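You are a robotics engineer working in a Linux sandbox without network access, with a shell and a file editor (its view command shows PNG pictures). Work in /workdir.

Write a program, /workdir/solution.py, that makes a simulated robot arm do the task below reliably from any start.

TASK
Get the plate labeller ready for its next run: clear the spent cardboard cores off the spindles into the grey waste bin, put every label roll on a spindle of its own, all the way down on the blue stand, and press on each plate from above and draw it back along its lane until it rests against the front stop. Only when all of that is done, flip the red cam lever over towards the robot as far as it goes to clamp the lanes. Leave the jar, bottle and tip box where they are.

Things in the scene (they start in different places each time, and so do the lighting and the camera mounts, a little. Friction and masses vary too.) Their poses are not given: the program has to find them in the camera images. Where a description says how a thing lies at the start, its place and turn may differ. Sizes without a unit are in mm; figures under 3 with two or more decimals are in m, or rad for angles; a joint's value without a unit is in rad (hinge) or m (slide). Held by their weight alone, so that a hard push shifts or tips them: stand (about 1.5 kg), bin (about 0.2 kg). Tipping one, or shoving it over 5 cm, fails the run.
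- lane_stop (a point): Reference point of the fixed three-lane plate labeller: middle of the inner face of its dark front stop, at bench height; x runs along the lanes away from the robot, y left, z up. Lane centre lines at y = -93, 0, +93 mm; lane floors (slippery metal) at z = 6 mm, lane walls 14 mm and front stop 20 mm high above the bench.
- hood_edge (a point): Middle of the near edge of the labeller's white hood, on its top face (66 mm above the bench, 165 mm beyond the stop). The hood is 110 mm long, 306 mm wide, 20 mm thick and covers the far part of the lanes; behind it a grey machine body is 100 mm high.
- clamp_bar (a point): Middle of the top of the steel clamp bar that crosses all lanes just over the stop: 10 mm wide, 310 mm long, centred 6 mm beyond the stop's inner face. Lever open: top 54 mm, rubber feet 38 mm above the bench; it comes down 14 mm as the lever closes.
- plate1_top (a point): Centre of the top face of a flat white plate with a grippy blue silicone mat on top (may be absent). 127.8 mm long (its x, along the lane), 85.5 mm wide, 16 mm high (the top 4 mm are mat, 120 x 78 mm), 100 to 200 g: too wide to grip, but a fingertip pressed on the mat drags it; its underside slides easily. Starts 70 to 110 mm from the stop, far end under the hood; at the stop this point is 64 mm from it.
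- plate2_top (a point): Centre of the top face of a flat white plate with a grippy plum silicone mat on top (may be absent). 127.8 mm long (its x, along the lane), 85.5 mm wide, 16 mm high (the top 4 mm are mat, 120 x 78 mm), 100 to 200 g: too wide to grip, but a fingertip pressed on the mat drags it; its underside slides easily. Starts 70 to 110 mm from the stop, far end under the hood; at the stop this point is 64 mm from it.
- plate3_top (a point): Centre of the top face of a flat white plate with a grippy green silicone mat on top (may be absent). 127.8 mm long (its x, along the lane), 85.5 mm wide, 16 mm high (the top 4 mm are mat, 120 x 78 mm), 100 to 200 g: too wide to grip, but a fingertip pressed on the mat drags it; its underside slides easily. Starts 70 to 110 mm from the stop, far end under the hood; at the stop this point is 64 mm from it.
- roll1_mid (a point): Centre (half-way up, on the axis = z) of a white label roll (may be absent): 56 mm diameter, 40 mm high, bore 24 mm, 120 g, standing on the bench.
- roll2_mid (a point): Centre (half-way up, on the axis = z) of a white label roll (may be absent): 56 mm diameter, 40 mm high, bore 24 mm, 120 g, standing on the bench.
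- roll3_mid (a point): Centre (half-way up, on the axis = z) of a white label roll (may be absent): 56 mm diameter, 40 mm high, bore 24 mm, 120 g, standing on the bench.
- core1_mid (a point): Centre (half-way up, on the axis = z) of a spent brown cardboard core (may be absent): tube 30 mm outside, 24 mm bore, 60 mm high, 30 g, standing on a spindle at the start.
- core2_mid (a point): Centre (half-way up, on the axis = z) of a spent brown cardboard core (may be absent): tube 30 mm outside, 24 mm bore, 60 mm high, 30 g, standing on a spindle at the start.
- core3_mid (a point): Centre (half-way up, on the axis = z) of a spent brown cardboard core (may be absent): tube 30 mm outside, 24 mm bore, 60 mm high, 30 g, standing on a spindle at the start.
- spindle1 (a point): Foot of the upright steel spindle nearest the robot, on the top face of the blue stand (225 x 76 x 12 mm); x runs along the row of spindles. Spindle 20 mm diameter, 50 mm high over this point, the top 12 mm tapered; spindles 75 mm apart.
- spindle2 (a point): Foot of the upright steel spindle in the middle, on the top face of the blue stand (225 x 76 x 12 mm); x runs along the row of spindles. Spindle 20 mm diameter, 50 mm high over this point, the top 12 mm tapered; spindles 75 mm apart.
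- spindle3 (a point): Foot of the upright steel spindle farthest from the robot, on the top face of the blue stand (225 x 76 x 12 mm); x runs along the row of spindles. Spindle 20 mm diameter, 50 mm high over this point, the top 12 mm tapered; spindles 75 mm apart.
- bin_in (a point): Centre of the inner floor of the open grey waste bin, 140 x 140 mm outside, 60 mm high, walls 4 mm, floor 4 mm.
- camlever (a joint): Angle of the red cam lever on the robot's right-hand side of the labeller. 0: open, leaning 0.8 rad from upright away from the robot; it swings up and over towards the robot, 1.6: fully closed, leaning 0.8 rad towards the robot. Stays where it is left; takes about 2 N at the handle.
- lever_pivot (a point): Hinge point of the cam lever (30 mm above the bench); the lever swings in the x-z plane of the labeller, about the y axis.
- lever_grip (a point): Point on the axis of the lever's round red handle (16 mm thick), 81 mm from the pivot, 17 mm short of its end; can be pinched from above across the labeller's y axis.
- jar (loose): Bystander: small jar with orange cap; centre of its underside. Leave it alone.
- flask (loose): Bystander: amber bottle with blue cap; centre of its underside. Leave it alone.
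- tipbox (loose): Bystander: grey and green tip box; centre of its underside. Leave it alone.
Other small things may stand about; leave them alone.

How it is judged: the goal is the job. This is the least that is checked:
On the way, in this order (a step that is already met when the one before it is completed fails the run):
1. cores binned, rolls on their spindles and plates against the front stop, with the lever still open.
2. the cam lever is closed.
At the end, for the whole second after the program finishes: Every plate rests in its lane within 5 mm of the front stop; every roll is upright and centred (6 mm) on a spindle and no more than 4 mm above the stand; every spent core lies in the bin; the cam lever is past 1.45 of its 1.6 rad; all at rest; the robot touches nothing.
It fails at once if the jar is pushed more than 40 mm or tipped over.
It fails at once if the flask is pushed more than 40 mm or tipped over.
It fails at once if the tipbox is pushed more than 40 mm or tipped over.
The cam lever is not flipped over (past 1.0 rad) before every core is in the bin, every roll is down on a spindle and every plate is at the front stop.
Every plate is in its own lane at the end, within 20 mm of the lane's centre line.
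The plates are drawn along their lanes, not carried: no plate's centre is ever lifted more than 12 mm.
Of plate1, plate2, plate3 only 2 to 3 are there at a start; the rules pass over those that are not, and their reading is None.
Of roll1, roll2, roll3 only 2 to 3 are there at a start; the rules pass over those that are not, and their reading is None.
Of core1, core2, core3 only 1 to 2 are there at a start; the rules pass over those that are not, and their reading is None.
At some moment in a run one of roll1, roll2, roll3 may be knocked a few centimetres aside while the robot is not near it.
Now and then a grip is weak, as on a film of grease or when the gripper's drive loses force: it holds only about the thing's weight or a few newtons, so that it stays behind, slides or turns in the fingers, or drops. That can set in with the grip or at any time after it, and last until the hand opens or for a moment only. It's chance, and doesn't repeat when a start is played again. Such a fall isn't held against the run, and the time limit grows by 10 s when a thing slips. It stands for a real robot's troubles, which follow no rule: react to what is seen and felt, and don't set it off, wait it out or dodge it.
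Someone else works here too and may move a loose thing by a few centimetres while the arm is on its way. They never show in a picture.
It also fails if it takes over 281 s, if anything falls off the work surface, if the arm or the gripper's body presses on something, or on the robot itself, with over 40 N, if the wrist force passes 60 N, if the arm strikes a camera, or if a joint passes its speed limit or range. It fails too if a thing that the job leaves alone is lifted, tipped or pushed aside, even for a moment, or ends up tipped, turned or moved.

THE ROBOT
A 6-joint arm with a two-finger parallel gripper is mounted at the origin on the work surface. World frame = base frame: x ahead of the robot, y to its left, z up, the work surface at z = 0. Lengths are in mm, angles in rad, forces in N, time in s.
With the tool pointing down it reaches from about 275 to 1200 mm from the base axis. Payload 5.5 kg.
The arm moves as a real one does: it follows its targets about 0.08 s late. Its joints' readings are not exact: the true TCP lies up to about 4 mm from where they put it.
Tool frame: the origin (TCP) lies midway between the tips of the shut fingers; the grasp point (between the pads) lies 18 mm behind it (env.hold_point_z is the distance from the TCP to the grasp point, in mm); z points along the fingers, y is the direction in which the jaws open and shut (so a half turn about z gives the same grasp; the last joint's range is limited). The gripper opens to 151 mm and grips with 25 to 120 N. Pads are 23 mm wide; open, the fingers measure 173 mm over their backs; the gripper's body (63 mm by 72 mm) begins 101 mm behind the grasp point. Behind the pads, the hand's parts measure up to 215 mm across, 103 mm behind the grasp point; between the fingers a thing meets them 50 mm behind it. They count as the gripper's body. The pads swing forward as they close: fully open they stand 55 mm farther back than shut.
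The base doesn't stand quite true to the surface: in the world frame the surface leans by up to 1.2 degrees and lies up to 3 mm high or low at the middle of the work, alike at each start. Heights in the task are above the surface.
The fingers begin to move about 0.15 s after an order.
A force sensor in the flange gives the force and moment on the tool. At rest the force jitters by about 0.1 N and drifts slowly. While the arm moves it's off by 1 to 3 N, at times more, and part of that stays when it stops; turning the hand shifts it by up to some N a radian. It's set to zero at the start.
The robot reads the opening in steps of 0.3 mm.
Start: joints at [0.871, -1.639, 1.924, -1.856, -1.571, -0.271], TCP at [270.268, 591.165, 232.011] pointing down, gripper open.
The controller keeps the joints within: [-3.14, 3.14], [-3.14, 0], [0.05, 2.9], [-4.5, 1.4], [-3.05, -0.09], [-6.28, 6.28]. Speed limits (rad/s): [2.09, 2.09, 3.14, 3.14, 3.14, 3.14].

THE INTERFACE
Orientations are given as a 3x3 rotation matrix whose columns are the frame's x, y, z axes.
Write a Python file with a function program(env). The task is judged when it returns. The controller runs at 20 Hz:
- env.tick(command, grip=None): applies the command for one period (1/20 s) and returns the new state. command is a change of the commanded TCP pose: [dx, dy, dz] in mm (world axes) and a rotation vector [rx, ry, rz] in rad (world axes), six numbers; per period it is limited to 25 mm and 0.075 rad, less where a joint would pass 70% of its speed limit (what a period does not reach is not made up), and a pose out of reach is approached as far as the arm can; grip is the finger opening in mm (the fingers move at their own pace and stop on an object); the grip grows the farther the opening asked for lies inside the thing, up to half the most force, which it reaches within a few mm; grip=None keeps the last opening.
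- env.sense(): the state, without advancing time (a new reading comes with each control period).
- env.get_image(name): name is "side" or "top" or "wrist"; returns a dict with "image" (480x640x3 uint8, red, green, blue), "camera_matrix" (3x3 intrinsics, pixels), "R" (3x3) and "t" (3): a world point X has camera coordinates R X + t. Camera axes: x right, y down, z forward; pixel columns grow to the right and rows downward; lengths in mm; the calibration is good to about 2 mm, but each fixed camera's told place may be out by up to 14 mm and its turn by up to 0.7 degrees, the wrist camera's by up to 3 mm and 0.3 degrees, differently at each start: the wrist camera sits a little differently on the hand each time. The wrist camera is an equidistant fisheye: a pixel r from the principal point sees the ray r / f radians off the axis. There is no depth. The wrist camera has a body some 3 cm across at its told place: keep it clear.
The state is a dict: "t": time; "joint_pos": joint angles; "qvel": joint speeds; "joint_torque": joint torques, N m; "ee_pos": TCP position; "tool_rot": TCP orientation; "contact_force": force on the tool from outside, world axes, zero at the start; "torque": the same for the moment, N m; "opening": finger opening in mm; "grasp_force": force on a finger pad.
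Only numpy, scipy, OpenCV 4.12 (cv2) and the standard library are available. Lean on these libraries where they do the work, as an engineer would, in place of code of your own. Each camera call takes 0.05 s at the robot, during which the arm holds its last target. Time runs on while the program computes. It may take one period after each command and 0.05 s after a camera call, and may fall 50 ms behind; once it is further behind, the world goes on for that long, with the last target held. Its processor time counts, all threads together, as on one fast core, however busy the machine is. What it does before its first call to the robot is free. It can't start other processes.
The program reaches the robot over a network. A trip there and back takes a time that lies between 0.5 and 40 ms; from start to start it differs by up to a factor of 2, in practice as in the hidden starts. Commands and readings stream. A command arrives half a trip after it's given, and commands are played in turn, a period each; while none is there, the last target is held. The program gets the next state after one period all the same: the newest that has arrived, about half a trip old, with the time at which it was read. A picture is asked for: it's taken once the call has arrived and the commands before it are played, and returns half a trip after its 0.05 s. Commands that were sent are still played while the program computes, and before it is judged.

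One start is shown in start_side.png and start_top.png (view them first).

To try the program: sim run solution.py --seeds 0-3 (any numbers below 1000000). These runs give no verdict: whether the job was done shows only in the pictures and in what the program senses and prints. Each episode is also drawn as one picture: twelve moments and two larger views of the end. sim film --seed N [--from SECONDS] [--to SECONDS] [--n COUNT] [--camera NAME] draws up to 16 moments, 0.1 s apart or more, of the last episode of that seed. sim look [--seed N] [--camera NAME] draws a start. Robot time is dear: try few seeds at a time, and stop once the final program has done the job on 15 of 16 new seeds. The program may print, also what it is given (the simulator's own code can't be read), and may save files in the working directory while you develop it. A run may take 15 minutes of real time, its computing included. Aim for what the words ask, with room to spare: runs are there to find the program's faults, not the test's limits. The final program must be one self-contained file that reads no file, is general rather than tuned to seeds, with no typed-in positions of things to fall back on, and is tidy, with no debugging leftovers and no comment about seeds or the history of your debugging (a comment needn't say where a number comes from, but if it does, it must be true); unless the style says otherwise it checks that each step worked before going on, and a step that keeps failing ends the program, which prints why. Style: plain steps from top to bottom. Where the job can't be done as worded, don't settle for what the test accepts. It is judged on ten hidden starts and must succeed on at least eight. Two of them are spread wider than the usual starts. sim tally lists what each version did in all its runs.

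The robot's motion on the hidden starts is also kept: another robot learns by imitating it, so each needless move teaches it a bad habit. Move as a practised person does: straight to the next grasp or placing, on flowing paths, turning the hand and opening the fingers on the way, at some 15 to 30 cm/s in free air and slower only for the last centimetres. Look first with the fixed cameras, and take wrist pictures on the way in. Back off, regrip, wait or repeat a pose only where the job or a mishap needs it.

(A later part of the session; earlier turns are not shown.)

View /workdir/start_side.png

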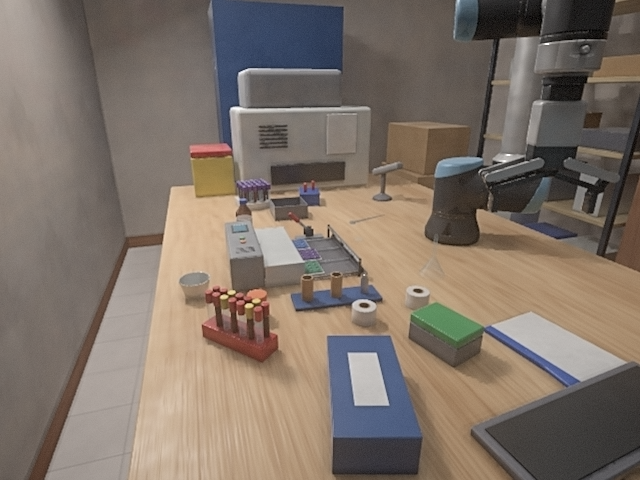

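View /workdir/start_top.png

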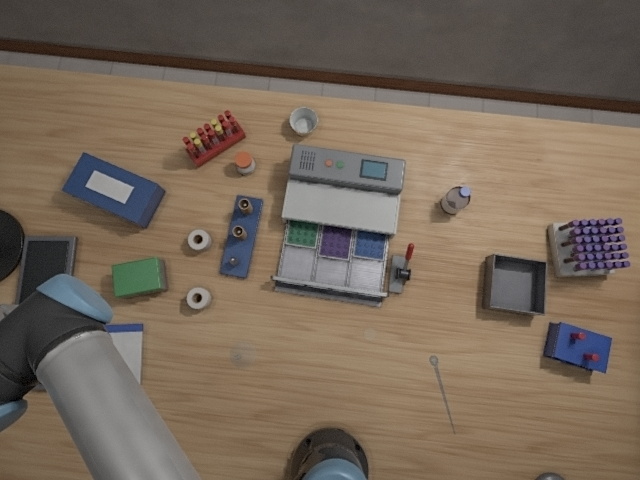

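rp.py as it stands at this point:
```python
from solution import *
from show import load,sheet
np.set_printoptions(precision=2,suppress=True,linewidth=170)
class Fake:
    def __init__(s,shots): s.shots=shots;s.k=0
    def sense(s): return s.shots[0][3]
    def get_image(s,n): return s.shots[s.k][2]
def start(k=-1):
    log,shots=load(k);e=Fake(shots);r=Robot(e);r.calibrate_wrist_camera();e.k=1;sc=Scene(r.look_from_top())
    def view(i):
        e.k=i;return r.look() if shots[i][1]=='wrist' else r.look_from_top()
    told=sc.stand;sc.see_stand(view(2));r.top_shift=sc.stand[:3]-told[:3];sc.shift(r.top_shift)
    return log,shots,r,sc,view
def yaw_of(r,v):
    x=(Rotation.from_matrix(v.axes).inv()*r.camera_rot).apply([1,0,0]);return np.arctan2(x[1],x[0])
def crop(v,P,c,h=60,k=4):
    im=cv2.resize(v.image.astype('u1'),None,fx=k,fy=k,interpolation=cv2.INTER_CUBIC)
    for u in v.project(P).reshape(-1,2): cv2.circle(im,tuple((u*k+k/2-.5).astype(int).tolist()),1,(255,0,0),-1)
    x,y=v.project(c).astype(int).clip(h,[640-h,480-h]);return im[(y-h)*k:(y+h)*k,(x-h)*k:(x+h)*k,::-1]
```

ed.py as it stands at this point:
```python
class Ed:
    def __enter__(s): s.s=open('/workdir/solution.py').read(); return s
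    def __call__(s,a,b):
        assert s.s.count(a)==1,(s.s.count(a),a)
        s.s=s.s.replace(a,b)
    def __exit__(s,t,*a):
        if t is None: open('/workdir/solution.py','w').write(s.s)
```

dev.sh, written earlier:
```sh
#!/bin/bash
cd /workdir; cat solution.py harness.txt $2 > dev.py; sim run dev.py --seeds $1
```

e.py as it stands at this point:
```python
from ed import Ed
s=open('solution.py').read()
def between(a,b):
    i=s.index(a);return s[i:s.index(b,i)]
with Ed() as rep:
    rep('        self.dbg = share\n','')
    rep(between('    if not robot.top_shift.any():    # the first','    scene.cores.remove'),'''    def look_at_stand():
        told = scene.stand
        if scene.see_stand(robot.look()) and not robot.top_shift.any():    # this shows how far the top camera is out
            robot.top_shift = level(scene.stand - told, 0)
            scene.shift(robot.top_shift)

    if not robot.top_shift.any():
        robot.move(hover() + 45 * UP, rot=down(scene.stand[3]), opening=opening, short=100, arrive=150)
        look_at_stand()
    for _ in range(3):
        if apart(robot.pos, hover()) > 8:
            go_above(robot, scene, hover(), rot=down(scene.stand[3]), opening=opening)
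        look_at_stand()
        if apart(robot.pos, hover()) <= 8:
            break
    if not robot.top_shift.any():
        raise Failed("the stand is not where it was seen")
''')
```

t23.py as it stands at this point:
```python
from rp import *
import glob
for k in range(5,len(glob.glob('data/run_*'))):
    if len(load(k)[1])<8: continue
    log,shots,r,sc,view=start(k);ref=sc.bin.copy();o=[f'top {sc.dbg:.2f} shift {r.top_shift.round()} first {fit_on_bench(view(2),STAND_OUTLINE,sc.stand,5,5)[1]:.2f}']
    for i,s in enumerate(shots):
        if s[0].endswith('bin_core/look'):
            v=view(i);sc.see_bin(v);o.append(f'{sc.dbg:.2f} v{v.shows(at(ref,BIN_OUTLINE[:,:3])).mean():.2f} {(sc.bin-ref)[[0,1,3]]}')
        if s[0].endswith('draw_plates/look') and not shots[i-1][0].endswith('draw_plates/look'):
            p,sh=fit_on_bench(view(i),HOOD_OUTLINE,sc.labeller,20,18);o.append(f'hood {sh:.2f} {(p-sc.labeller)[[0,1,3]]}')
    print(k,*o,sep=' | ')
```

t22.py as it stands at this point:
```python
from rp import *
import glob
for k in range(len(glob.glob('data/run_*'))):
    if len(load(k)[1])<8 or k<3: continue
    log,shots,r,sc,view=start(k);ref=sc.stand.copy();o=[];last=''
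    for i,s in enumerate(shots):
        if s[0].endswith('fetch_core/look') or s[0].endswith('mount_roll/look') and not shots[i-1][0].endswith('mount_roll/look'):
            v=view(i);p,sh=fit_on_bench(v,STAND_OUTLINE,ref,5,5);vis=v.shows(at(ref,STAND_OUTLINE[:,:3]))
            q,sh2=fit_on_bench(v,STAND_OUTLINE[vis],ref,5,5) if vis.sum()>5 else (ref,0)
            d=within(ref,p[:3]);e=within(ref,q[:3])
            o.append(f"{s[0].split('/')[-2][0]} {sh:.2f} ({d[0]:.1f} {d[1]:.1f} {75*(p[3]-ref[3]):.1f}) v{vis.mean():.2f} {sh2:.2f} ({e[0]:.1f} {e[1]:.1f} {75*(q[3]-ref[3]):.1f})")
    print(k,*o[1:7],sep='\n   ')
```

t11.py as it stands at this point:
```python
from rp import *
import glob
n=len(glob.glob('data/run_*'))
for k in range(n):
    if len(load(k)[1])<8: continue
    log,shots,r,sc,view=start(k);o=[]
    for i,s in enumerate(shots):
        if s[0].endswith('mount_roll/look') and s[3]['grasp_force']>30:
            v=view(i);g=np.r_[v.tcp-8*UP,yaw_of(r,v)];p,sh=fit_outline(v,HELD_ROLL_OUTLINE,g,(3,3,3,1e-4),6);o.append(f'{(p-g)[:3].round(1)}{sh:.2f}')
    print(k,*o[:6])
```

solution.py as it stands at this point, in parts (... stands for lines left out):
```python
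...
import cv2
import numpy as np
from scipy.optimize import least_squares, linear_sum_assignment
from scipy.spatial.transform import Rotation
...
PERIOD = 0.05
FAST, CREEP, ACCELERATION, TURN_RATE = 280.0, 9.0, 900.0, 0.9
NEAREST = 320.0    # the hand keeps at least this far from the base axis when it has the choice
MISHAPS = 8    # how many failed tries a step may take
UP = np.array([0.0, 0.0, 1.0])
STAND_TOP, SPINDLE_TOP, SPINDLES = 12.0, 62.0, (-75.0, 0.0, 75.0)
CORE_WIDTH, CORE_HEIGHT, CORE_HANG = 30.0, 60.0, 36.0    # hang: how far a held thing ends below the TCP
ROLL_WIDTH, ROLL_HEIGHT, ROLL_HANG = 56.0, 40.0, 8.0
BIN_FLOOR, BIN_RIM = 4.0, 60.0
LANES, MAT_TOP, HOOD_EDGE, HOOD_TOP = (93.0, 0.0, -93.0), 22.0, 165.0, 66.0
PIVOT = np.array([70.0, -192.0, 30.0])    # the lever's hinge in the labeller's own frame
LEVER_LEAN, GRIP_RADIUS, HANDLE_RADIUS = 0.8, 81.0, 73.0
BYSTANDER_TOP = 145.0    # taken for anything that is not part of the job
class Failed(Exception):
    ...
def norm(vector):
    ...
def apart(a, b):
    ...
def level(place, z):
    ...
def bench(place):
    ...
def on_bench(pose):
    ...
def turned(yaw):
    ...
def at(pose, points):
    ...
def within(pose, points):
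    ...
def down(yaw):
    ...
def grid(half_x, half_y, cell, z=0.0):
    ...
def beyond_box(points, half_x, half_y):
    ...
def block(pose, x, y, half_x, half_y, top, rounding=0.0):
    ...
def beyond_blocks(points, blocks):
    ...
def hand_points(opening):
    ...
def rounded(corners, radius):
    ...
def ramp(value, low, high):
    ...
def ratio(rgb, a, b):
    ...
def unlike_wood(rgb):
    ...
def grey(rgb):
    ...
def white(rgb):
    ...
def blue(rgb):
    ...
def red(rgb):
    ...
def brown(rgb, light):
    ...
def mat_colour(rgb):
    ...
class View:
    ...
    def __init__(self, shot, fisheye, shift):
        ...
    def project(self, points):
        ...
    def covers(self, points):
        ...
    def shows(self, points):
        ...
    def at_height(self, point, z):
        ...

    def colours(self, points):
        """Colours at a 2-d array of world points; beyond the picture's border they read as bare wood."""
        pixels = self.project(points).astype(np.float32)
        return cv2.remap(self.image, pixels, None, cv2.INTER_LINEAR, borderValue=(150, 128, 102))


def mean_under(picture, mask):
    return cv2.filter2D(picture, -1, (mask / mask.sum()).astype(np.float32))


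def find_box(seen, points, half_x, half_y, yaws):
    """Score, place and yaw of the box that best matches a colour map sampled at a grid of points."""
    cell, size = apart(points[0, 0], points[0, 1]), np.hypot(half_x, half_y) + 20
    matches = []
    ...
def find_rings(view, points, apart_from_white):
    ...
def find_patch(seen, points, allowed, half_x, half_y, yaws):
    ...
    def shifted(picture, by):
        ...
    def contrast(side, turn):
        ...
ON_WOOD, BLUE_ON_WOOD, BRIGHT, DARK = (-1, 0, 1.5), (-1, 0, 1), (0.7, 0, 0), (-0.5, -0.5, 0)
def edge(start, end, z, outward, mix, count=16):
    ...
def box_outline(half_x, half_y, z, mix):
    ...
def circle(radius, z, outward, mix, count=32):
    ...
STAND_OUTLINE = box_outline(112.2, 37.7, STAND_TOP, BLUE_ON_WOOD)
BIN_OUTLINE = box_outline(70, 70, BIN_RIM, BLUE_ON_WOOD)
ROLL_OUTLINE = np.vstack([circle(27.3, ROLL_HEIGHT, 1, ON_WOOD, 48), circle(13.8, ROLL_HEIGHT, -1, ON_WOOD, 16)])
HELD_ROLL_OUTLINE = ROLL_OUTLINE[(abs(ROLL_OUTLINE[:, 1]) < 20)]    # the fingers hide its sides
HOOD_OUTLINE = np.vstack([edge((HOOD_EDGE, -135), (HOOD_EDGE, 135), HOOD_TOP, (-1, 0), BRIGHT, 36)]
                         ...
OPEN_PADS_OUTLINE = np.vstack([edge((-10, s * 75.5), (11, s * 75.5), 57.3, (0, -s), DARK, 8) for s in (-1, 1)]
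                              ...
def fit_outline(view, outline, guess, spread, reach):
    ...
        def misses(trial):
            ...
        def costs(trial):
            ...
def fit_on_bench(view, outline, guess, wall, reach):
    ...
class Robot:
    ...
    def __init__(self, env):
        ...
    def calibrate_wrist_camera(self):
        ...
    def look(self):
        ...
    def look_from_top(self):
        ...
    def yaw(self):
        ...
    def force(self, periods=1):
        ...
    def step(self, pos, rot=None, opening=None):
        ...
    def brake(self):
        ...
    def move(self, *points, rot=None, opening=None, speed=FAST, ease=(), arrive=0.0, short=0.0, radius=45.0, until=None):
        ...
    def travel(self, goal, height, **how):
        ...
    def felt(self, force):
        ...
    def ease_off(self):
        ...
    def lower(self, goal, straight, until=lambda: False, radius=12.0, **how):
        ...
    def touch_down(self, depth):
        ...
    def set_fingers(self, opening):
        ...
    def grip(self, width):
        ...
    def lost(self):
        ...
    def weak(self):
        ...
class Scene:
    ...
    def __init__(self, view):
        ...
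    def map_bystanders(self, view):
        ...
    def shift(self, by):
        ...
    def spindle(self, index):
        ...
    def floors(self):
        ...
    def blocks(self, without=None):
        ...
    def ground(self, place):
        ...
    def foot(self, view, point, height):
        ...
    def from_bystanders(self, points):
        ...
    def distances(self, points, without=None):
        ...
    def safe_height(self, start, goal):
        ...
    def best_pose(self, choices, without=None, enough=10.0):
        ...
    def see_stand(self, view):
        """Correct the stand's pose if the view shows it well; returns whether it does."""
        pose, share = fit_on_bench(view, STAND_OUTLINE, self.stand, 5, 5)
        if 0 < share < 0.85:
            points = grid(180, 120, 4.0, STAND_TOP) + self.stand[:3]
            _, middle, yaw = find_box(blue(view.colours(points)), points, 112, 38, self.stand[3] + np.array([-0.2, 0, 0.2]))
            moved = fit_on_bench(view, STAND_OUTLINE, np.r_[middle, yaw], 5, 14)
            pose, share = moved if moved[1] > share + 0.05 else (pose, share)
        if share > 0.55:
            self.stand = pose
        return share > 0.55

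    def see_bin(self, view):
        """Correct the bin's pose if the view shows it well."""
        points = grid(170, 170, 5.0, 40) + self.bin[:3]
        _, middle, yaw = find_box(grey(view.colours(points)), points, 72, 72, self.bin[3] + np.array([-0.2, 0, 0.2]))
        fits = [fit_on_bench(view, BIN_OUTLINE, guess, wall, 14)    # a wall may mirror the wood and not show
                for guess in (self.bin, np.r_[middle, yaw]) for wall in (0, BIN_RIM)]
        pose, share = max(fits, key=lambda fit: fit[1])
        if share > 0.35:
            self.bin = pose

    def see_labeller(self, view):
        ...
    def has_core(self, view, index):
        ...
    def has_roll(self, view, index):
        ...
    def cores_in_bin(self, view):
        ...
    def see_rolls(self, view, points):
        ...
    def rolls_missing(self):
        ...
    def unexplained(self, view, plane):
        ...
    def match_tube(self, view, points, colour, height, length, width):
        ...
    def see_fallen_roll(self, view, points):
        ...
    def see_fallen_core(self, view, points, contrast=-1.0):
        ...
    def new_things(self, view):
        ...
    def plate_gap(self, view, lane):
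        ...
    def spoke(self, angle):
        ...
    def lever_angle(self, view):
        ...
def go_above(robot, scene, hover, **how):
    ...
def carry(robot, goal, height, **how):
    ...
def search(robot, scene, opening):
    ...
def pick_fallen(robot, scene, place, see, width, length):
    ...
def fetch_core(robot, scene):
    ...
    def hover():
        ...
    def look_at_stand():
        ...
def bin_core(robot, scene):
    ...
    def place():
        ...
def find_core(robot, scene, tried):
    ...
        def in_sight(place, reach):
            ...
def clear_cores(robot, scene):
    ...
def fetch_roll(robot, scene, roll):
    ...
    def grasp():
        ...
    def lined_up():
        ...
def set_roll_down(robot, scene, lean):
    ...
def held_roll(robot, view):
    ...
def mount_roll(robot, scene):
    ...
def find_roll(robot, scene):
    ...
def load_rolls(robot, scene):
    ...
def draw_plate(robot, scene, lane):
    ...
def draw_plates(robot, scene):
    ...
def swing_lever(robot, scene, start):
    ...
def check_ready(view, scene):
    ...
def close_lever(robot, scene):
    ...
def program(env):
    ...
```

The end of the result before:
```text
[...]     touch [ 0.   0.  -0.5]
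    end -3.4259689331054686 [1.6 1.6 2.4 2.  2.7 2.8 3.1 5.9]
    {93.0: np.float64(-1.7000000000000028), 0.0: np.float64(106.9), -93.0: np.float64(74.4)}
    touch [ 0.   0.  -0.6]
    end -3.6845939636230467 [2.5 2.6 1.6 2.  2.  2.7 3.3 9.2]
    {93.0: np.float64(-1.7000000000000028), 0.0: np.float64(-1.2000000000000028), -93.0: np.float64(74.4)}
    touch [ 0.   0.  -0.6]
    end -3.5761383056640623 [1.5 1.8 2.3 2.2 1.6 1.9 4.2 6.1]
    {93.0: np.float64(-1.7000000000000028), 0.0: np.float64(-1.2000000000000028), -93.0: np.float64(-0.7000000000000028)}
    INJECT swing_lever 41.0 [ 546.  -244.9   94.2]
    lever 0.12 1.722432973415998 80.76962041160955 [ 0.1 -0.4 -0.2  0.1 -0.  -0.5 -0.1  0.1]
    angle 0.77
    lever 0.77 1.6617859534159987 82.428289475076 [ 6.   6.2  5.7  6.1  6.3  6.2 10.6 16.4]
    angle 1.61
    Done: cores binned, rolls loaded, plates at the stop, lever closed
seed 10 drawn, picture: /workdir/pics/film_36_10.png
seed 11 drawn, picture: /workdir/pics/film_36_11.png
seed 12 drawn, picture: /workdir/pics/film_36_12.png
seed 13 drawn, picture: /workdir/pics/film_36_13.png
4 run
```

```bash
cd /workdir && cat > t24.py <<'E'
from rp import *
import glob
for k in range(5,len(glob.glob('data/run_*'))):
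    log,shots=load(k)
    idx=[i for i,s in enumerate(shots) if 'close_lever/look_from_top' in s[0]]
    if not idx: continue
    log,shots,r,sc,view=start(k);v=view(idx[0]);sc.rolls=[];o=[]
    for j in range(3):
        foot=sc.spindle(j);face=np.array([circle(q,40,1,ON_WOOD)[:,:3] for q in (18,21,24)])
        p,sh=fit_outline(v,ROLL_OUTLINE,np.r_[foot,0],(5,5,.01,1e-4),6)
        o.append(f'{sh:.2f} {apart(p,foot):.1f} {white(v.colours(at(p,face))).mean():.2f}')
    print(k,round(log[-1][3]['t'],1),o,sc.see_rolls(v,sc.area))
    if log[-1][3]['t']<39 and k>23: cv2.imwrite('m1.png',cv2.resize(shots[idx[0]][2]['image'][:,:,::-1],None,fx=2,fy=2))
E
python3 t24.py
```

View /workdir/m1.png

```text
5 50.2 ['0.89 2.5 1.00', '0.94 3.6 1.00', '0.92 3.3 1.00'] []
6 52.0 ['1.00 2.8 1.00', '0.98 3.0 1.00', '0.92 4.0 1.00'] []
9 48.1 ['0.92 0.5 1.00', '0.92 2.8 1.00', '0.92 2.3 1.00'] []
10 40.3 ['1.00 2.1 1.00', '1.00 1.5 1.00', '0.91 1.8 1.00'] []
16 89.0 ['0.86 1.9 1.00', '0.80 1.6 1.00', '0.89 0.4 1.00'] []
18 57.2 ['0.86 1.3 1.00', '0.89 1.2 1.00', '0.38 0.5 0.39'] []
19 57.5 ['0.94 1.6 1.00', '0.95 0.9 1.00', '0.92 1.1 1.00'] []
23 55.9 ['0.84 1.5 1.00', '0.78 2.2 1.00', '0.33 5.0 0.01'] []
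24 47.6 ['1.00 1.1 1.00', '1.00 1.1 1.00', '1.00 0.2 1.00'] []
25 53.8 ['0.92 2.4 1.00', '0.81 0.5 1.00', '0.86 0.6 1.00'] []
26 56.3 ['0.78 0.8 1.00', '0.80 1.1 1.00', '0.80 1.3 1.00'] []
27 37.8 ['0.67 2.1 1.00', '0.69 2.7 1.00', '0.36 2.2 0.02'] []
```

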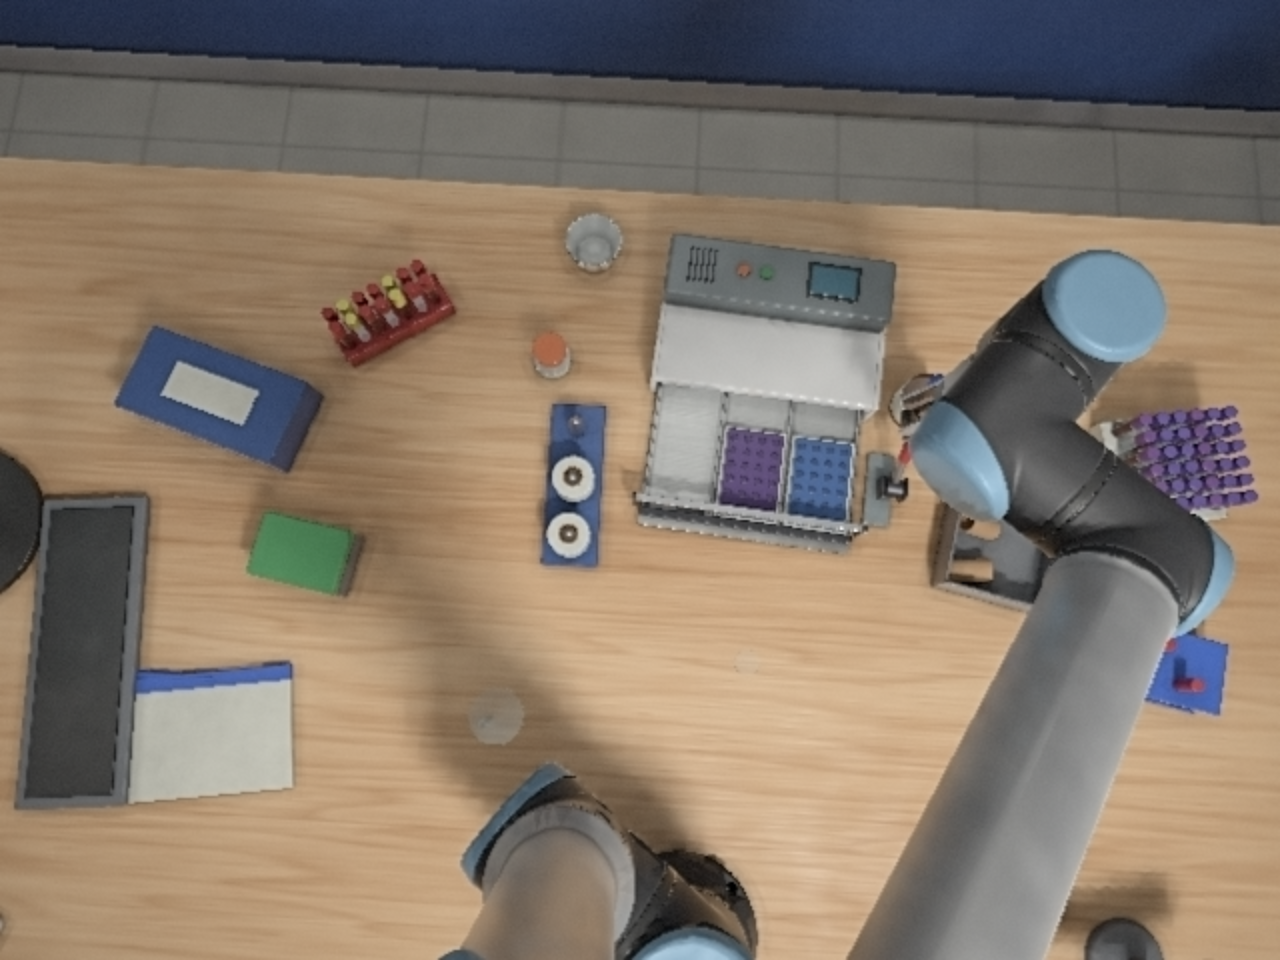

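```bash
cd /workdir && cat > replay.py <<'E'
from rp import *
import solution as S
class Replay:
    def __init__(s,k): s.log,s.shots=load(k);s.i=s.j=0
    def sense(s): return s.shots[0][3]
    def tick(s,c,g=None): s.i+=1;return s.log[min(s.i,len(s.log))-1][3]
    def get_image(s,n): s.j+=1;assert s.shots[s.j-1][1]==n;return s.shots[s.j-1][2]
E
cat > t25.py <<'E'
from replay import *
old=S.check_ready
def cr(v,sc):
    print(sc.rolls,sc.loaded,sc.stand,sc.see_rolls(v,sc.area))
    for j in range(3):
        foot=sc.spindle(j);face=np.array([circle(q,40,1,ON_WOOD)[:,:3] for q in (18,21,24)])
        p,sh=fit_outline(v,ROLL_OUTLINE,np.r_[foot,0],(5,5,.01,1e-4),6)
        print(f'{sh:.2f} {apart(p,foot):.1f} {white(v.colours(at(p,face))).mean():.2f}')
    old(v,sc)
S.check_ready=cr
S.program(Replay(27))
E
python3 t25.py
```

```text
held [-0.47 -0.   -0.37] 0 0.86
held [-0.23 -0.12 -0.11] 0 0.88
held [-0.13 -0.31  0.53] 0 0.86
held [ 0.09 -0.2   1.06] 0 0.76
{0.0: np.float64(109.9), -93.0: np.float64(77.9)}
touch [ 0.    0.   -0.49]
end -2.3592269897460936 [2.15 2.45 2.89 2.42 3.36 3.57 3.47 8.68]
{0.0: np.float64(-0.20000000000000284), -93.0: np.float64(77.9)}
touch [ 0.    0.   -0.47]
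end -2.8931625366210936 [3.2  2.39 1.81 2.71 2.77 2.69 3.35 6.62]
{0.0: np.float64(-0.20000000000000284), -93.0: np.float64(-0.20000000000000284)}
[] [0, 1] [558.01 172.21   0.47   0.01] []
0.56 14.2 1.00
0.20 4.4 0.44
0.25 14.5 0.08
Stopped: a roll is off its spindle, so the lever stays open
```

```bash
cd /workdir && cat > t25.py <<'E'
from replay import *
old=Scene.see_stand;ims=[]
def ss(s,v):
    a=s.stand.copy();st=fit_on_bench(v,STAND_OUTLINE,a,5,5);r=old(s,v);print('STAND',a,st,s.stand,r,v.shows(at(a,STAND_OUTLINE[:,:3])).mean())
    ims.append(np.hstack([crop(v,at(p,STAND_OUTLINE[:,:3]),p[:3],150,1) for p in (a,s.stand)]));return r
Scene.see_stand=ss
S.program(Replay(27));cv2.imwrite('m1.png',np.vstack(ims))
E
python3 t25.py | grep STAND
```

View /workdir/m1.png

```text
STAND [541.08 171.48   0.6    0.01] (array([541.09, 170.77,   0.59,   0.01]), np.float64(0.625)) [541.09 170.77   0.59   0.01] True 0.75
STAND [541.09 170.77   0.59   0.01] (array([541.07, 172.02,   0.61,   0.01]), np.float64(0.625)) [559.03 172.15   0.46   0.01] True 0.75
STAND [559.03 172.15   0.46   0.01] (array([556.77, 172.72,   0.49,   0.01]), np.float64(1.0)) [556.77 172.72   0.49   0.01] True 0.75
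STAND [556.77 172.72   0.49   0.01] (array([557.39, 173.58,   0.49,   0.01]), np.float64(1.0)) [557.39 173.58   0.49   0.01] True 0.5625
STAND [557.39 173.58   0.49   0.01] (array([559.28, 174.08,   0.48,   0.01]), np.float64(0.8461538461538461)) [559.28 174.08   0.48   0.01] True 0.8125
STAND [559.28 174.08   0.48   0.01] (array([558.01, 172.21,   0.47,   0.01]), np.float64(1.0)) [558.01 172.21   0.47   0.01] True 0.625
```

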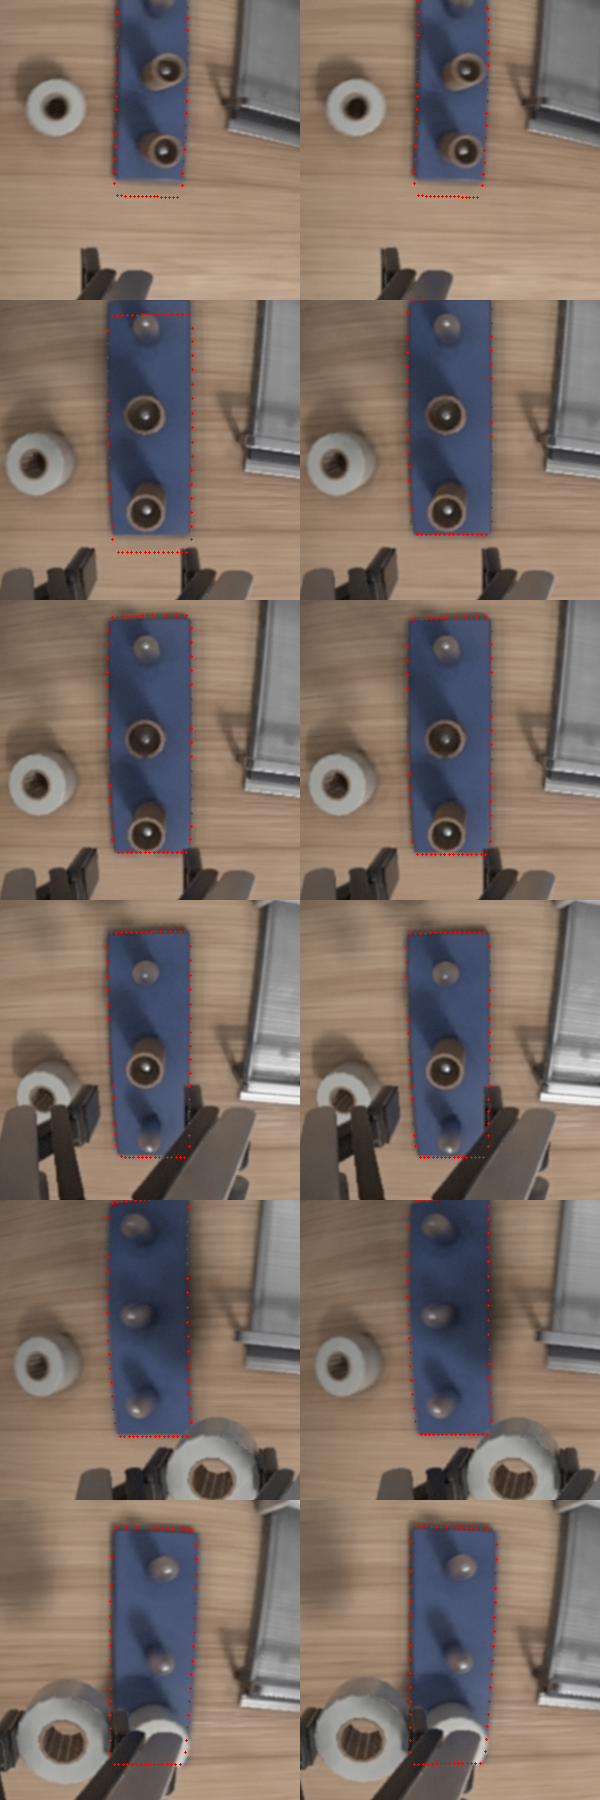

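```bash
cd /workdir && cat > e.py <<'E'
from ed import Ed
with Ed() as rep:
    rep('''            _, middle, yaw = find_box(blue(view.colours(points)), points, 112, 38,''','''            _, middle, yaw = find_box(view.map(blue, points), points, 112, 38,''')
    rep('find_box(grey(view.colours(points)), points, 72, 72,','find_box(view.map(grey, points), points, 72, 72,')
    rep('''borderValue=(150, 128, 102))
''','''borderValue=(150, 128, 102))

    def map(self, colour, points):
        """How much of a colour shows at each point, from 0 to 1; one half where the point is out of sight."""
        return np.where(self.shows(points), colour(self.colours(points)), np.float32(0.5))
''')
    rep('''        if share > 0.55:
            self.stand = pose
        return share > 0.55
''','''        if share > 0.7:    # more than the long sides alone can give
            self.stand = pose
        return share > 0.7
''')
    rep('''        if scene.see_stand(robot.look()) and not robot.top_shift.any():    # this shows how far the top camera is out
            robot.top_shift = level(scene.stand - told, 0)
            scene.shift(robot.top_shift)
''','''        if scene.see_stand(robot.look()):    # this also shows how far the top camera is out
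            error = level(scene.stand - told, 0)
            robot.top_shift = robot.top_shift + error
            scene.shift(error)
''')
E
python3 e.py; cat > t26.py <<'E'
from rp import *
import glob
for k in range(5,len(glob.glob('data/run_*'))):
    if len(load(k)[1])<8: continue
    log,shots,r,sc,view=start(k);o=[f'shift {r.top_shift.round()}'];ref=sc.stand.copy()
    for i,s in enumerate(shots):
        if i>2 and (s[0].endswith('fetch_core/look') or s[0].endswith('look_at_stand/look') or s[0].endswith('mount_roll/look') and not shots[i-1][0].endswith('mount_roll/look')):
            ok=sc.see_stand(view(i));o.append(f'{int(ok)}{(sc.stand-ref)[:2].round(1)}')
    # robustness of the first look to the top camera's error
    v=view(2);bad=0
    for dx,dy in((25,0),(-25,0),(0,25),(0,-25),(12,12),(-12,-12),(8,0),(-8,0),(18,-18)):
        sc.stand=ref+[dx,dy,0,.01];ok=sc.see_stand(v);bad+=(not ok) or apart(sc.stand,ref)>2
    print(k,'bad',bad,*o)
E
python3 t26.py
```

```text
5 bad 3 shift [-1. 12.  0.] 1[-1.1 -0.5] 1[-1.1 -0.6] 1[-0.3 -0.3] 1[-0.6 -0.9] 1[0.5 0.5] 1[0.9 0.6]
6 bad 3 shift [-12.  -3.   0.] 1[-0.9  0.3] 1[-0.7  0.7] 1[-0.2  0.7] 1[1.1 1.1]
9 bad 3 shift [-1. 12.  0.] 1[-1.  -0.5] 1[-0.4 -0.2] 1[-0.6 -0.9] 1[-0.6  0.4] 1[-0.3  0.6]
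10 bad 3 shift [-12.  -3.   0.] 1[-1.2  0.4] 1[-0.7  0.7] 1[-0.4  0.6] 1[-0.5  1.1]
15 bad 3 shift [5. 7. 0.] 1[-1.  -0.4] 1[-0.5 -0.3] 1[ 0.4 -0.9] 1[ 0.3 -0. ]
16 bad 3 shift [1. 5. 0.] 1[-0.7 -0.2] 0[-0.7 -0.2] 1[ 1.2 -0.6] 1[-0.9  0.7] 1[0.2 1.2]
17 bad 3 shift [2. 5. 0.] 1[ 0.5 -0.5]
18 bad 3 shift [5. 7. 0.] 1[-0.8 -0.5] 1[-0.2 -0.2] 1[ 0.7 -0.8] 1[-0.5 -0.2]
19 bad 3 shift [2. 5. 0.] 1[ 0.4 -0.4] 1[ 0.9 -0.6] 1[ 1.1 -0.8] 1[0.3 0.1] 1[0.8 0.1]
20 bad 3 shift [-3.  7.  0.] 1[-0.1  0.3]
21 bad 9 shift [0. 0. 0.] 1[-14.6  -2.9] 1[-13.9  -2.5] 1[-13.1  -2. ]
22 bad 3 shift [-3.  7.  0.] 1[-0.1  0.2] 1[0.2 1.8] 1[0.4 1.1] 0[0.4 1.1]
23 bad 9 shift [0. 0. 0.] 1[-14.6  -3. ] 1[-14.1  -2. ] 1[-13.3  -2.1] 1[-13.8  -2.9]
24 bad 3 shift [-12.  -8.   0.] 1[ 0.2 -0.3] 1[ 0.1 -0.9] 1[0.1 0.3] 1[-0.   0.4]
25 bad 3 shift [ 2.  1. -0.] 1[ 0.3 -0.5] 1[ 0.4 -0.8] 1[ 0.7 -1.3] 1[ 0.2 -0.1] 1[0.3 0. ]
26 bad 4 shift [-3. -5. -0.] 1[-0.7 -0.7] 1[ 0.2 -0.3] 1[ 0.6 -1.1] 1[-0.5  0.2] 1[-0.1 -0.4]
27 bad 3 shift [18. -0. -0.] 1[0.3 1.2] 1[-1.9  1.7] 1[-1.3  2.5] 1[0.6 2.9] 1[-0.7  1.2]
```

```bash
cd /workdir && sed -i 's/if 0 < share < 0.85:/if share < 0.85:/' solution.py && python3 t26.py; cat > t27.py <<'E'
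from rp import *
ims=[]
for k in (21,26,6,27):
    log,shots,r,sc,view=start(k);sc.see_stand(view(3));v=view(2);p,sh=fit_on_bench(v,STAND_OUTLINE,sc.stand,5,5);print(sh,p-sc.stand)
    im=v.image.astype('u1').copy()
    for u in v.project(at(p,STAND_OUTLINE[:,:3])): cv2.circle(im,tuple(u.round().astype(int).tolist()),1,(255,0,0),-1)
    ims.append(im[:,:,::-1])
cv2.imwrite('m1.png',np.vstack([np.hstack(ims[:2]),np.hstack(ims[2:])]))
E
python3 t27.py
```

View /workdir/m1.png

```text
5 bad 0 shift [-1. 12.  0.] 1[-1.1 -0.5] 1[-1.1 -0.6] 1[-0.3 -0.3] 1[-0.6 -0.9] 1[0.5 0.5] 1[0.9 0.6]
6 bad 0 shift [-12.  -3.   0.] 1[-0.9  0.3] 1[-0.7  0.7] 1[-0.2  0.7] 1[1.1 1.1]
9 bad 0 shift [-1. 12.  0.] 1[-1.  -0.5] 1[-0.4 -0.2] 1[-0.6 -0.9] 1[-0.6  0.4] 1[-0.3  0.6]
10 bad 0 shift [-12.  -3.   0.] 1[-1.2  0.4] 1[-0.7  0.7] 1[-0.4  0.6] 1[-0.5  1.1]
15 bad 0 shift [5. 7. 0.] 1[-1.  -0.4] 1[-0.5 -0.3] 1[ 0.4 -0.9] 1[ 0.3 -0. ]
16 bad 1 shift [1. 5. 0.] 1[-0.7 -0.2] 0[-0.7 -0.2] 1[ 1.2 -0.6] 1[-0.9  0.7] 1[0.2 1.2]
17 bad 0 shift [2. 5. 0.] 1[ 0.5 -0.5]
18 bad 0 shift [5. 7. 0.] 1[-0.8 -0.5] 1[-0.2 -0.2] 1[ 0.7 -0.8] 1[-0.5 -0.2]
19 bad 0 shift [2. 5. 0.] 1[ 0.4 -0.4] 1[ 0.9 -0.6] 1[ 1.1 -0.8] 1[0.3 0.1] 1[0.8 0.1]
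20 bad 0 shift [-3.  7.  0.] 1[-0.1  0.3]
21 bad 9 shift [0. 0. 0.] 1[-14.6  -2.9] 1[-13.9  -2.5] 1[-13.1  -2. ]
22 bad 0 shift [-3.  7.  0.] 1[-0.1  0.2] 1[0.2 1.8] 1[0.4 1.1] 0[0.4 1.1]
23 bad 9 shift [0. 0. 0.] 1[-14.6  -3. ] 1[-14.1  -2. ] 1[-13.3  -2.1] 1[-13.8  -2.9]
24 bad 0 shift [-12.  -8.   0.] 1[ 0.2 -0.3] 1[ 0.1 -0.9] 1[0.1 0.3] 1[-0.   0.4]
25 bad 0 shift [ 2.  1. -0.] 1[ 0.3 -0.5] 1[ 0.4 -0.8] 1[ 0.7 -1.3] 1[ 0.2 -0.1] 1[0.3 0. ]
26 bad 2 shift [-3. -5. -0.] 1[-0.7 -0.7] 1[ 0.2 -0.3] 1[ 0.6 -1.1] 1[-0.5  0.2] 1[-0.1 -0.4]
27 bad 0 shift [18. -0. -0.] 1[0.3 1.2] 1[-1.9  1.7] 1[-1.3  2.5] 1[0.6 2.9] 1[-0.7  1.2]
0.9787234042553191 [ 1.51 -0.35 -0.02  0.  ]
1.0 [0.73 0.74 0.   0.  ]
0.796875 [ 0.91 -0.31 -0.01  0.  ]
0.9555555555555556 [-0.32 -1.22 -0.01  0.  ]
```

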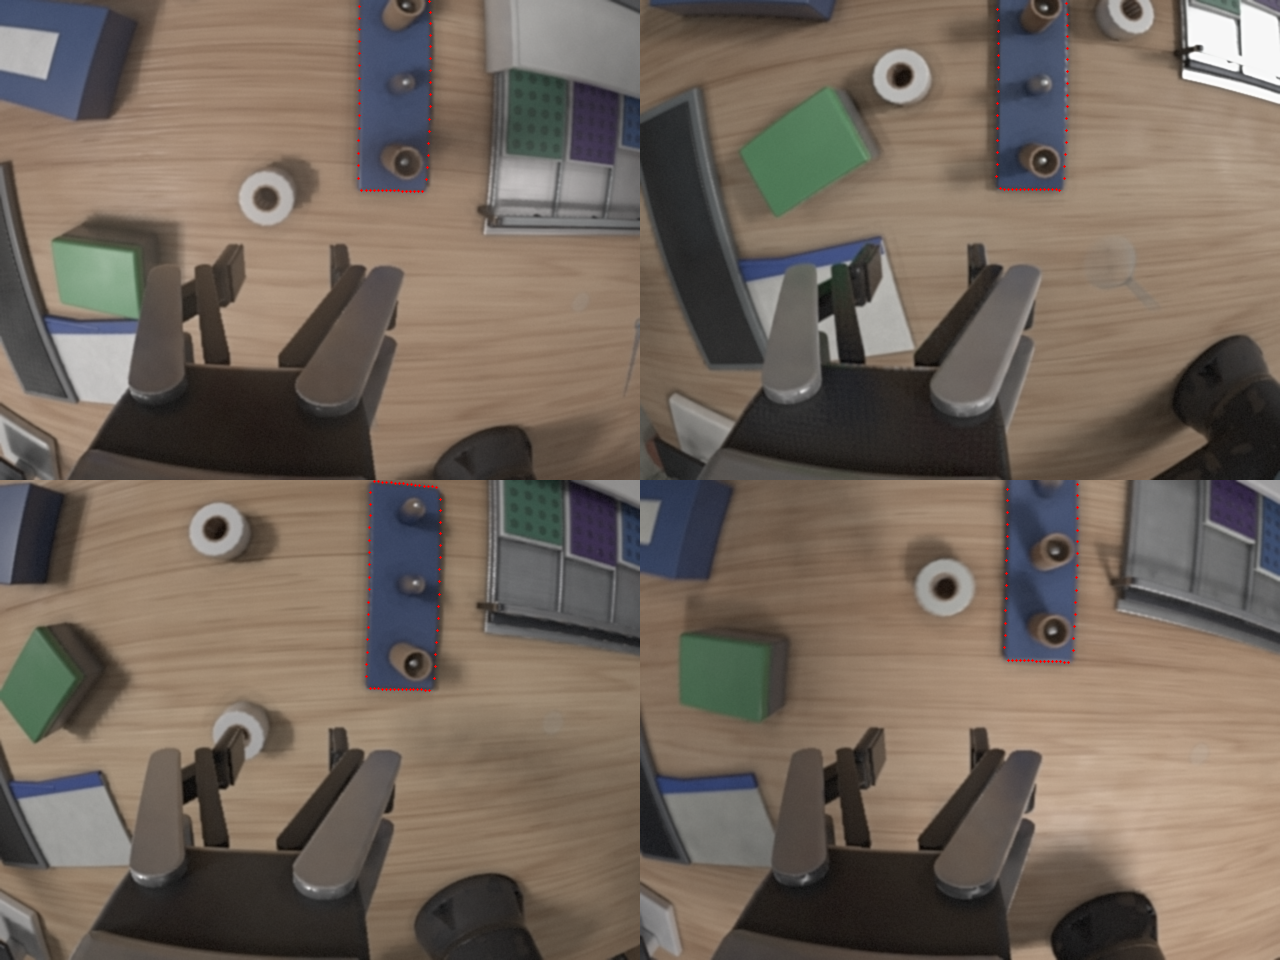

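```bash
cd /workdir && cat > t28.py <<'E'
from rp import *
import glob,time
def A(v,g,R):
    p,_=fit_on_bench(v,STAND_OUTLINE,g,5,R);return fit_on_bench(v,STAND_OUTLINE,p,5,5)
def B(v,g,R):
    p,_=fit_on_bench(v,STAND_OUTLINE,g,5,R)
    return max((fit_on_bench(v,STAND_OUTLINE,np.r_[at(p,[x,0,0]),p[3]],5,12) for x in (0,-20,20)),key=lambda f:f[1])
res={}
for k in (5,6,15,16,17,20,21,24,25,26,27):
    log,shots,r,sc,view=start(k);sc.see_stand(view(3));v=view(2);ref=fit_on_bench(v,STAND_OUTLINE,sc.stand,5,5)[0]
    for f,R in((A,30),(A,40),(B,30)):
        bad=wrong=0;t=time.time()
        for dx,dy in((25,0),(-25,0),(0,25),(0,-25),(12,12),(-12,-12),(8,0),(-8,0),(18,-18),(-20,18)):
            p,s=f(v,ref+[dx,dy,0,.015],R);bad+=s<=.7;wrong+=s>.7 and apart(p,ref)>2
        res.setdefault((f.__name__,R),[]).append((int(bad),int(wrong)));tt=(time.time()-t)/10
    
for k,x in res.items(): print(k,x)
print(tt)
E
python3 t28.py
```

```text
('A', 30) [(0, 0), (0, 0), (0, 0), (0, 0), (0, 0), (0, 0), (0, 0), (0, 0), (0, 0), (0, 0), (0, 0)]
('A', 40) [(0, 0), (0, 0), (0, 0), (0, 0), (0, 0), (0, 0), (0, 0), (0, 0), (0, 0), (0, 0), (0, 0)]
('B', 30) [(0, 0), (0, 0), (0, 0), (0, 0), (0, 0), (0, 0), (0, 0), (0, 0), (0, 0), (0, 0), (0, 0)]
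0.02047581672668457
```

```bash
cd /workdir && cat > e.py <<'E'
from ed import Ed
s=open('solution.py').read()
def between(a,b):
    i=s.index(a);return s[i:s.index(b,i)]
with Ed() as rep:
    rep(between('            points = grid(180, 120','            pose, share = moved if'),'''            rough, _ = fit_on_bench(view, STAND_OUTLINE, self.stand, 5, 40)
            moved = fit_on_bench(view, STAND_OUTLINE, rough, 5, 5)
''')
    rep('find_box(view.map(grey, points), points, 72, 72,','find_box(grey(view.colours(points)), points, 72, 72,')
    rep(between('\n    def map(self','\n\ndef mean_under'),'')
E
python3 e.py; python3 t26.py; sed -n '/def colours/,/def find_box/p' solution.py; ./dev.sh 14-17
```

```text
5 bad 0 shift [-1. 12.  0.] 1[-1.3 -0.6] 1[-1.2 -0.5] 1[-0.4 -0.2] 1[-0.7 -0.9] 1[0.4 0.5] 1[0.9 0.3]
6 bad 0 shift [-12.  -2.   0.] 1[-0.9  0.3] 1[-0.6  0.6] 1[-0.2  0.6] 1[1.3 1.3]
9 bad 0 shift [-1. 12.  0.] 1[-1.1 -0.5] 1[-0.4 -0.2] 1[-0.7 -0.8] 1[-0.6  0.4] 1[-0.4  0.7]
10 bad 0 shift [-12.  -3.   0.] 1[-1.4  0.5] 1[-0.8  0.6] 1[-0.5  0.7] 1[-0.5  1.3]
15 bad 0 shift [5. 7. 0.] 1[-1.  -0.4] 1[-0.5 -0.3] 1[ 0.4 -0.9] 1[ 0.3 -0. ]
16 bad 0 shift [1. 5. 0.] 1[-0.7 -0.2] 0[-0.7 -0.2] 1[ 1.2 -0.5] 1[-0.9  0.7] 1[0.3 1.1]
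17 bad 0 shift [2. 5. 0.] 1[ 0.5 -0.5]
18 bad 0 shift [5. 7. 0.] 1[-0.8 -0.5] 1[-0.2 -0.2] 1[ 0.7 -0.8] 1[-0.5 -0.2]
19 bad 0 shift [2. 5. 0.] 1[ 0.4 -0.4] 1[ 0.9 -0.6] 1[ 1.1 -0.8] 1[0.3 0.1] 1[0.8 0.1]
20 bad 0 shift [-3.  7.  0.] 1[-0.1  0.3]
21 bad 0 shift [-13.  -3.   0.] 1[-1.4  0.4] 1[-0.7  0.5] 1[-0.1  1.3]
22 bad 0 shift [-3.  7.  0.] 1[-0.1  0.2] 1[0.2 1.8] 1[0.4 1.1] 0[0.4 1.1]
23 bad 0 shift [-13.  -3.   0.] 1[-1.3  0.4] 1[-0.9  1.2] 1[0.1 1.1] 1[-0.7  0.4]
24 bad 0 shift [-12.  -8.   0.] 1[ 0.2 -0.3] 1[-0.1 -0.9] 1[0.  0.2] 1[-0.1  0.3]
25 bad 0 shift [ 2.  1. -0.] 1[ 0.3 -0.5] 1[ 0.4 -0.8] 1[ 0.7 -1.3] 1[ 0.2 -0.1] 1[0.3 0. ]
26 bad 0 shift [-3. -5. -0.] 1[-0.7 -0.7] 1[ 0.2 -0.3] 1[ 0.6 -1.1] 1[-0.5  0.2] 1[-0.1 -0.4]
27 bad 0 shift [18. -0. -0.] 1[0.3 1.2] 1[-2.1  1.7] 1[-1.4  2.4] 1[0.6 3. ] 1[-0.8  1.2]
    def colours(self, points):
        """Colours at a 2-d array of world points; beyond the picture's border they read as bare wood."""
        pixels = self.project(points).astype(np.float32)
        return cv2.remap(self.image, pixels, None, cv2.INTER_LINEAR, borderValue=(150, 128, 102))


def mean_under(picture, mask):
    return cv2.filter2D(picture, -1, (mask / mask.sum()).astype(np.float32))


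def find_box(seen, points, half_x, half_y, yaws):
seed 14: ran (39.91 s, 1.68 s of it while the program computed)
  peaks (forces smoothed over 0.04 s; joint_speed as a share of its limit): {'wrist_N': 17.49, 'joint_speed': 0.35}
  printed:
    Mishap at 19.4 s
    held [ 1.1 -0.4  1.6] 0 0.81
    held [ 1.  -0.5  1.9] 0 0.74
    held [-0.  -0.2 -0.1] 0 0.76
    held [ 0.  -0.2 -0. ] 0 0.79
    {93.0: np.float64(96.4), 0.0: np.float64(20.299999999999997), -93.0: np.float64(96.4)}
    touch [ 0.   0.  -0.7]
    end -4.292485046386719 [2.  2.6 2.5 3.3 2.4 3.1 3.1 6.4]
    {93.0: np.float64(-1.2000000000000028), 0.0: np.float64(20.299999999999997), -93.0: np.float64(96.4)}
    Stopped: the fingers found no plate to press on
seed 15: ran (51.06 s, 1.56 s of it while the program computed)
  peaks (forces smoothed over 0.04 s; joint_speed as a share of its limit): {'wrist_N': 19.19, 'joint_speed': 0.32}; upsets: ['roll3 knocked at 35.3 s']
  printed:
    held [ 0.3  0.2 -0.7] 0 0.88
    held [ 0.5 -0.1 -0.1] 0 0.93
    held [ 0.4 -0.3  0.5] 0 0.86
    held [ 1.1 -0.5  2.8] 0 0.81
    held [ 0.7 -0.2 -0. ] 0 0.88
    held [ 1.2 -0.3  1.7] 0 0.86
    {93.0: np.float64(92.9), -93.0: np.float64(94.4), 0.0: np.float64(89.4)}
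    touch [ 0.   0.  -0.5]
    end -3.7596786499023436 [2.  2.6 2.2 3.3 2.7 3.  3.1 7. ]
    {93.0: np.float64(-1.7000000000000028), -93.0: np.float64(94.4), 0.0: np.float64(89.4)}
    touch [ 0.   0.  -0.4]
    end -2.5594528198242186 [2.5 1.8 2.4 2.2 2.3 3.3 3.  8.8]
    {93.0: np.float64(-1.7000000000000028), -93.0: np.float64(-0.7000000000000028), 0.0: np.float64(89.4)}
    touch [ 0.   0.  -0.5]
    end -3.2924850463867186 [1.8 1.3 2.8 2.9 3.2 2.1 3.4 7. ]
    {93.0: np.float64(-1.7000000000000028), -93.0: np.float64(-0.7000000000000028), 0.0: np.float64(-1.2000000000000028)}
    lever 0.18 1.631131304879999 80.06090278970582 [ 5.2  5.6  4.9  4.9  5.6  5.2  5.5 12. ]
    angle 1.6
    Done: cores binned, rolls loaded, plates at the stop, lever closed
seed 16: ran (41.16 s, 1.23 s of it while the program computed)
  peaks (forces smoothed over 0.04 s; joint_speed as a share of its limit): {'wrist_N': 26.41, 'joint_speed': 0.36}; upsets: ['roll1 was moved 20 mm at 1.5 s']
  printed:
    held [ 0.9 -0.2  0.8] 0 0.95
    held [ 1.  -0.2  0.9] 0 0.93
    held [ 0.9 -0.3  1.2] 0 0.95
    held [ 1.2 -0.3  2.3] 0 0.88
    held [ 1.1 -0.3  2. ] 0 0.9
    held [ 1.3 -0.4  2.5] 0 0.83
    {93.0: np.float64(76.9), -93.0: np.float64(94.9)}
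    touch [ 0.   0.  -0.6]
    end -3.9515617370605467 [2.7 2.7 2.6 2.5 2.2 2.6 2.2 6.8]
    {93.0: np.float64(-1.7000000000000028), -93.0: np.float64(94.9)}
    touch [ 0.   0.  -0.6]
    end -4.417626190185547 [1.5 1.4 2.6 2.7 2.1 2.6 3.1 6.5]
    {93.0: np.float64(-1.7000000000000028), -93.0: np.float64(-1.2000000000000028)}
    lever 0.17 1.6654506048799986 82.31072590379246 [ 5.9  6.1  5.8  5.6  5.3  5.3  5.7 14.8]
    angle 1.62
    Done: cores binned, rolls loaded, plates at the stop, lever closed
seed 17: ran (39.42 s, 2.48 s of it while the program computed)
  peaks (forces smoothed over 0.04 s; joint_speed as a share of its limit): {'wrist_N': 23.13, 'joint_speed': 0.28}
  printed:
    held [ 0.5 -0.1  0.9] 0 0.9
    held [ 0.7 -0.1  1.3] 0 0.86
    held [-0.2  0.  -0.2] 0 0.95
    held [0.2 0.  0.6] 0 0.76
    {93.0: np.float64(74.4), 0.0: np.float64(100.9), -93.0: np.float64(80.4)}
    touch [ 0.   0.  -0.6]
    end -3.3508842468261717 [2.8 2.1 2.3 2.9 2.6 2.2 2.8 7.4]
    {93.0: np.float64(-1.2000000000000028), 0.0: np.float64(100.9), -93.0: np.float64(80.4)}
    touch [ 0.   0.  -0.6]
    end -3.5511100769042967 [3.1 3.8 3.3 3.1 3.  3.7 3.7 7.4]
    {93.0: np.float64(-1.2000000000000028), 0.0: np.float64(-0.7000000000000028), -93.0: np.float64(80.4)}
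    touch [ 0.   0.  -0.6]
    end -2.4843681335449217 [2.5 2.1 1.5 1.7 3.3 2.9 3.1 8.6]
    {93.0: np.float64(-1.2000000000000028), 0.0: np.float64(-0.7000000000000028), -93.0: np.float64(-0.20000000000000284)}
    lever 0.12 1.6594329734159987 81.31641256964951 [ 5.8  6.   6.   5.6  5.   5.2  5.2 12.1]
    angle 1.59
    Done: cores binned, rolls loaded, plates at the stop, lever closed
seed 14 drawn, picture: /workdir/pics/film_40_14.png
seed 15 drawn, picture: /workdir/pics/film_40_15.png
seed 16 drawn, picture: /workdir/pics/film_40_16.png
seed 17 drawn, picture: /workdir/pics/film_40_17.png
4 run
```

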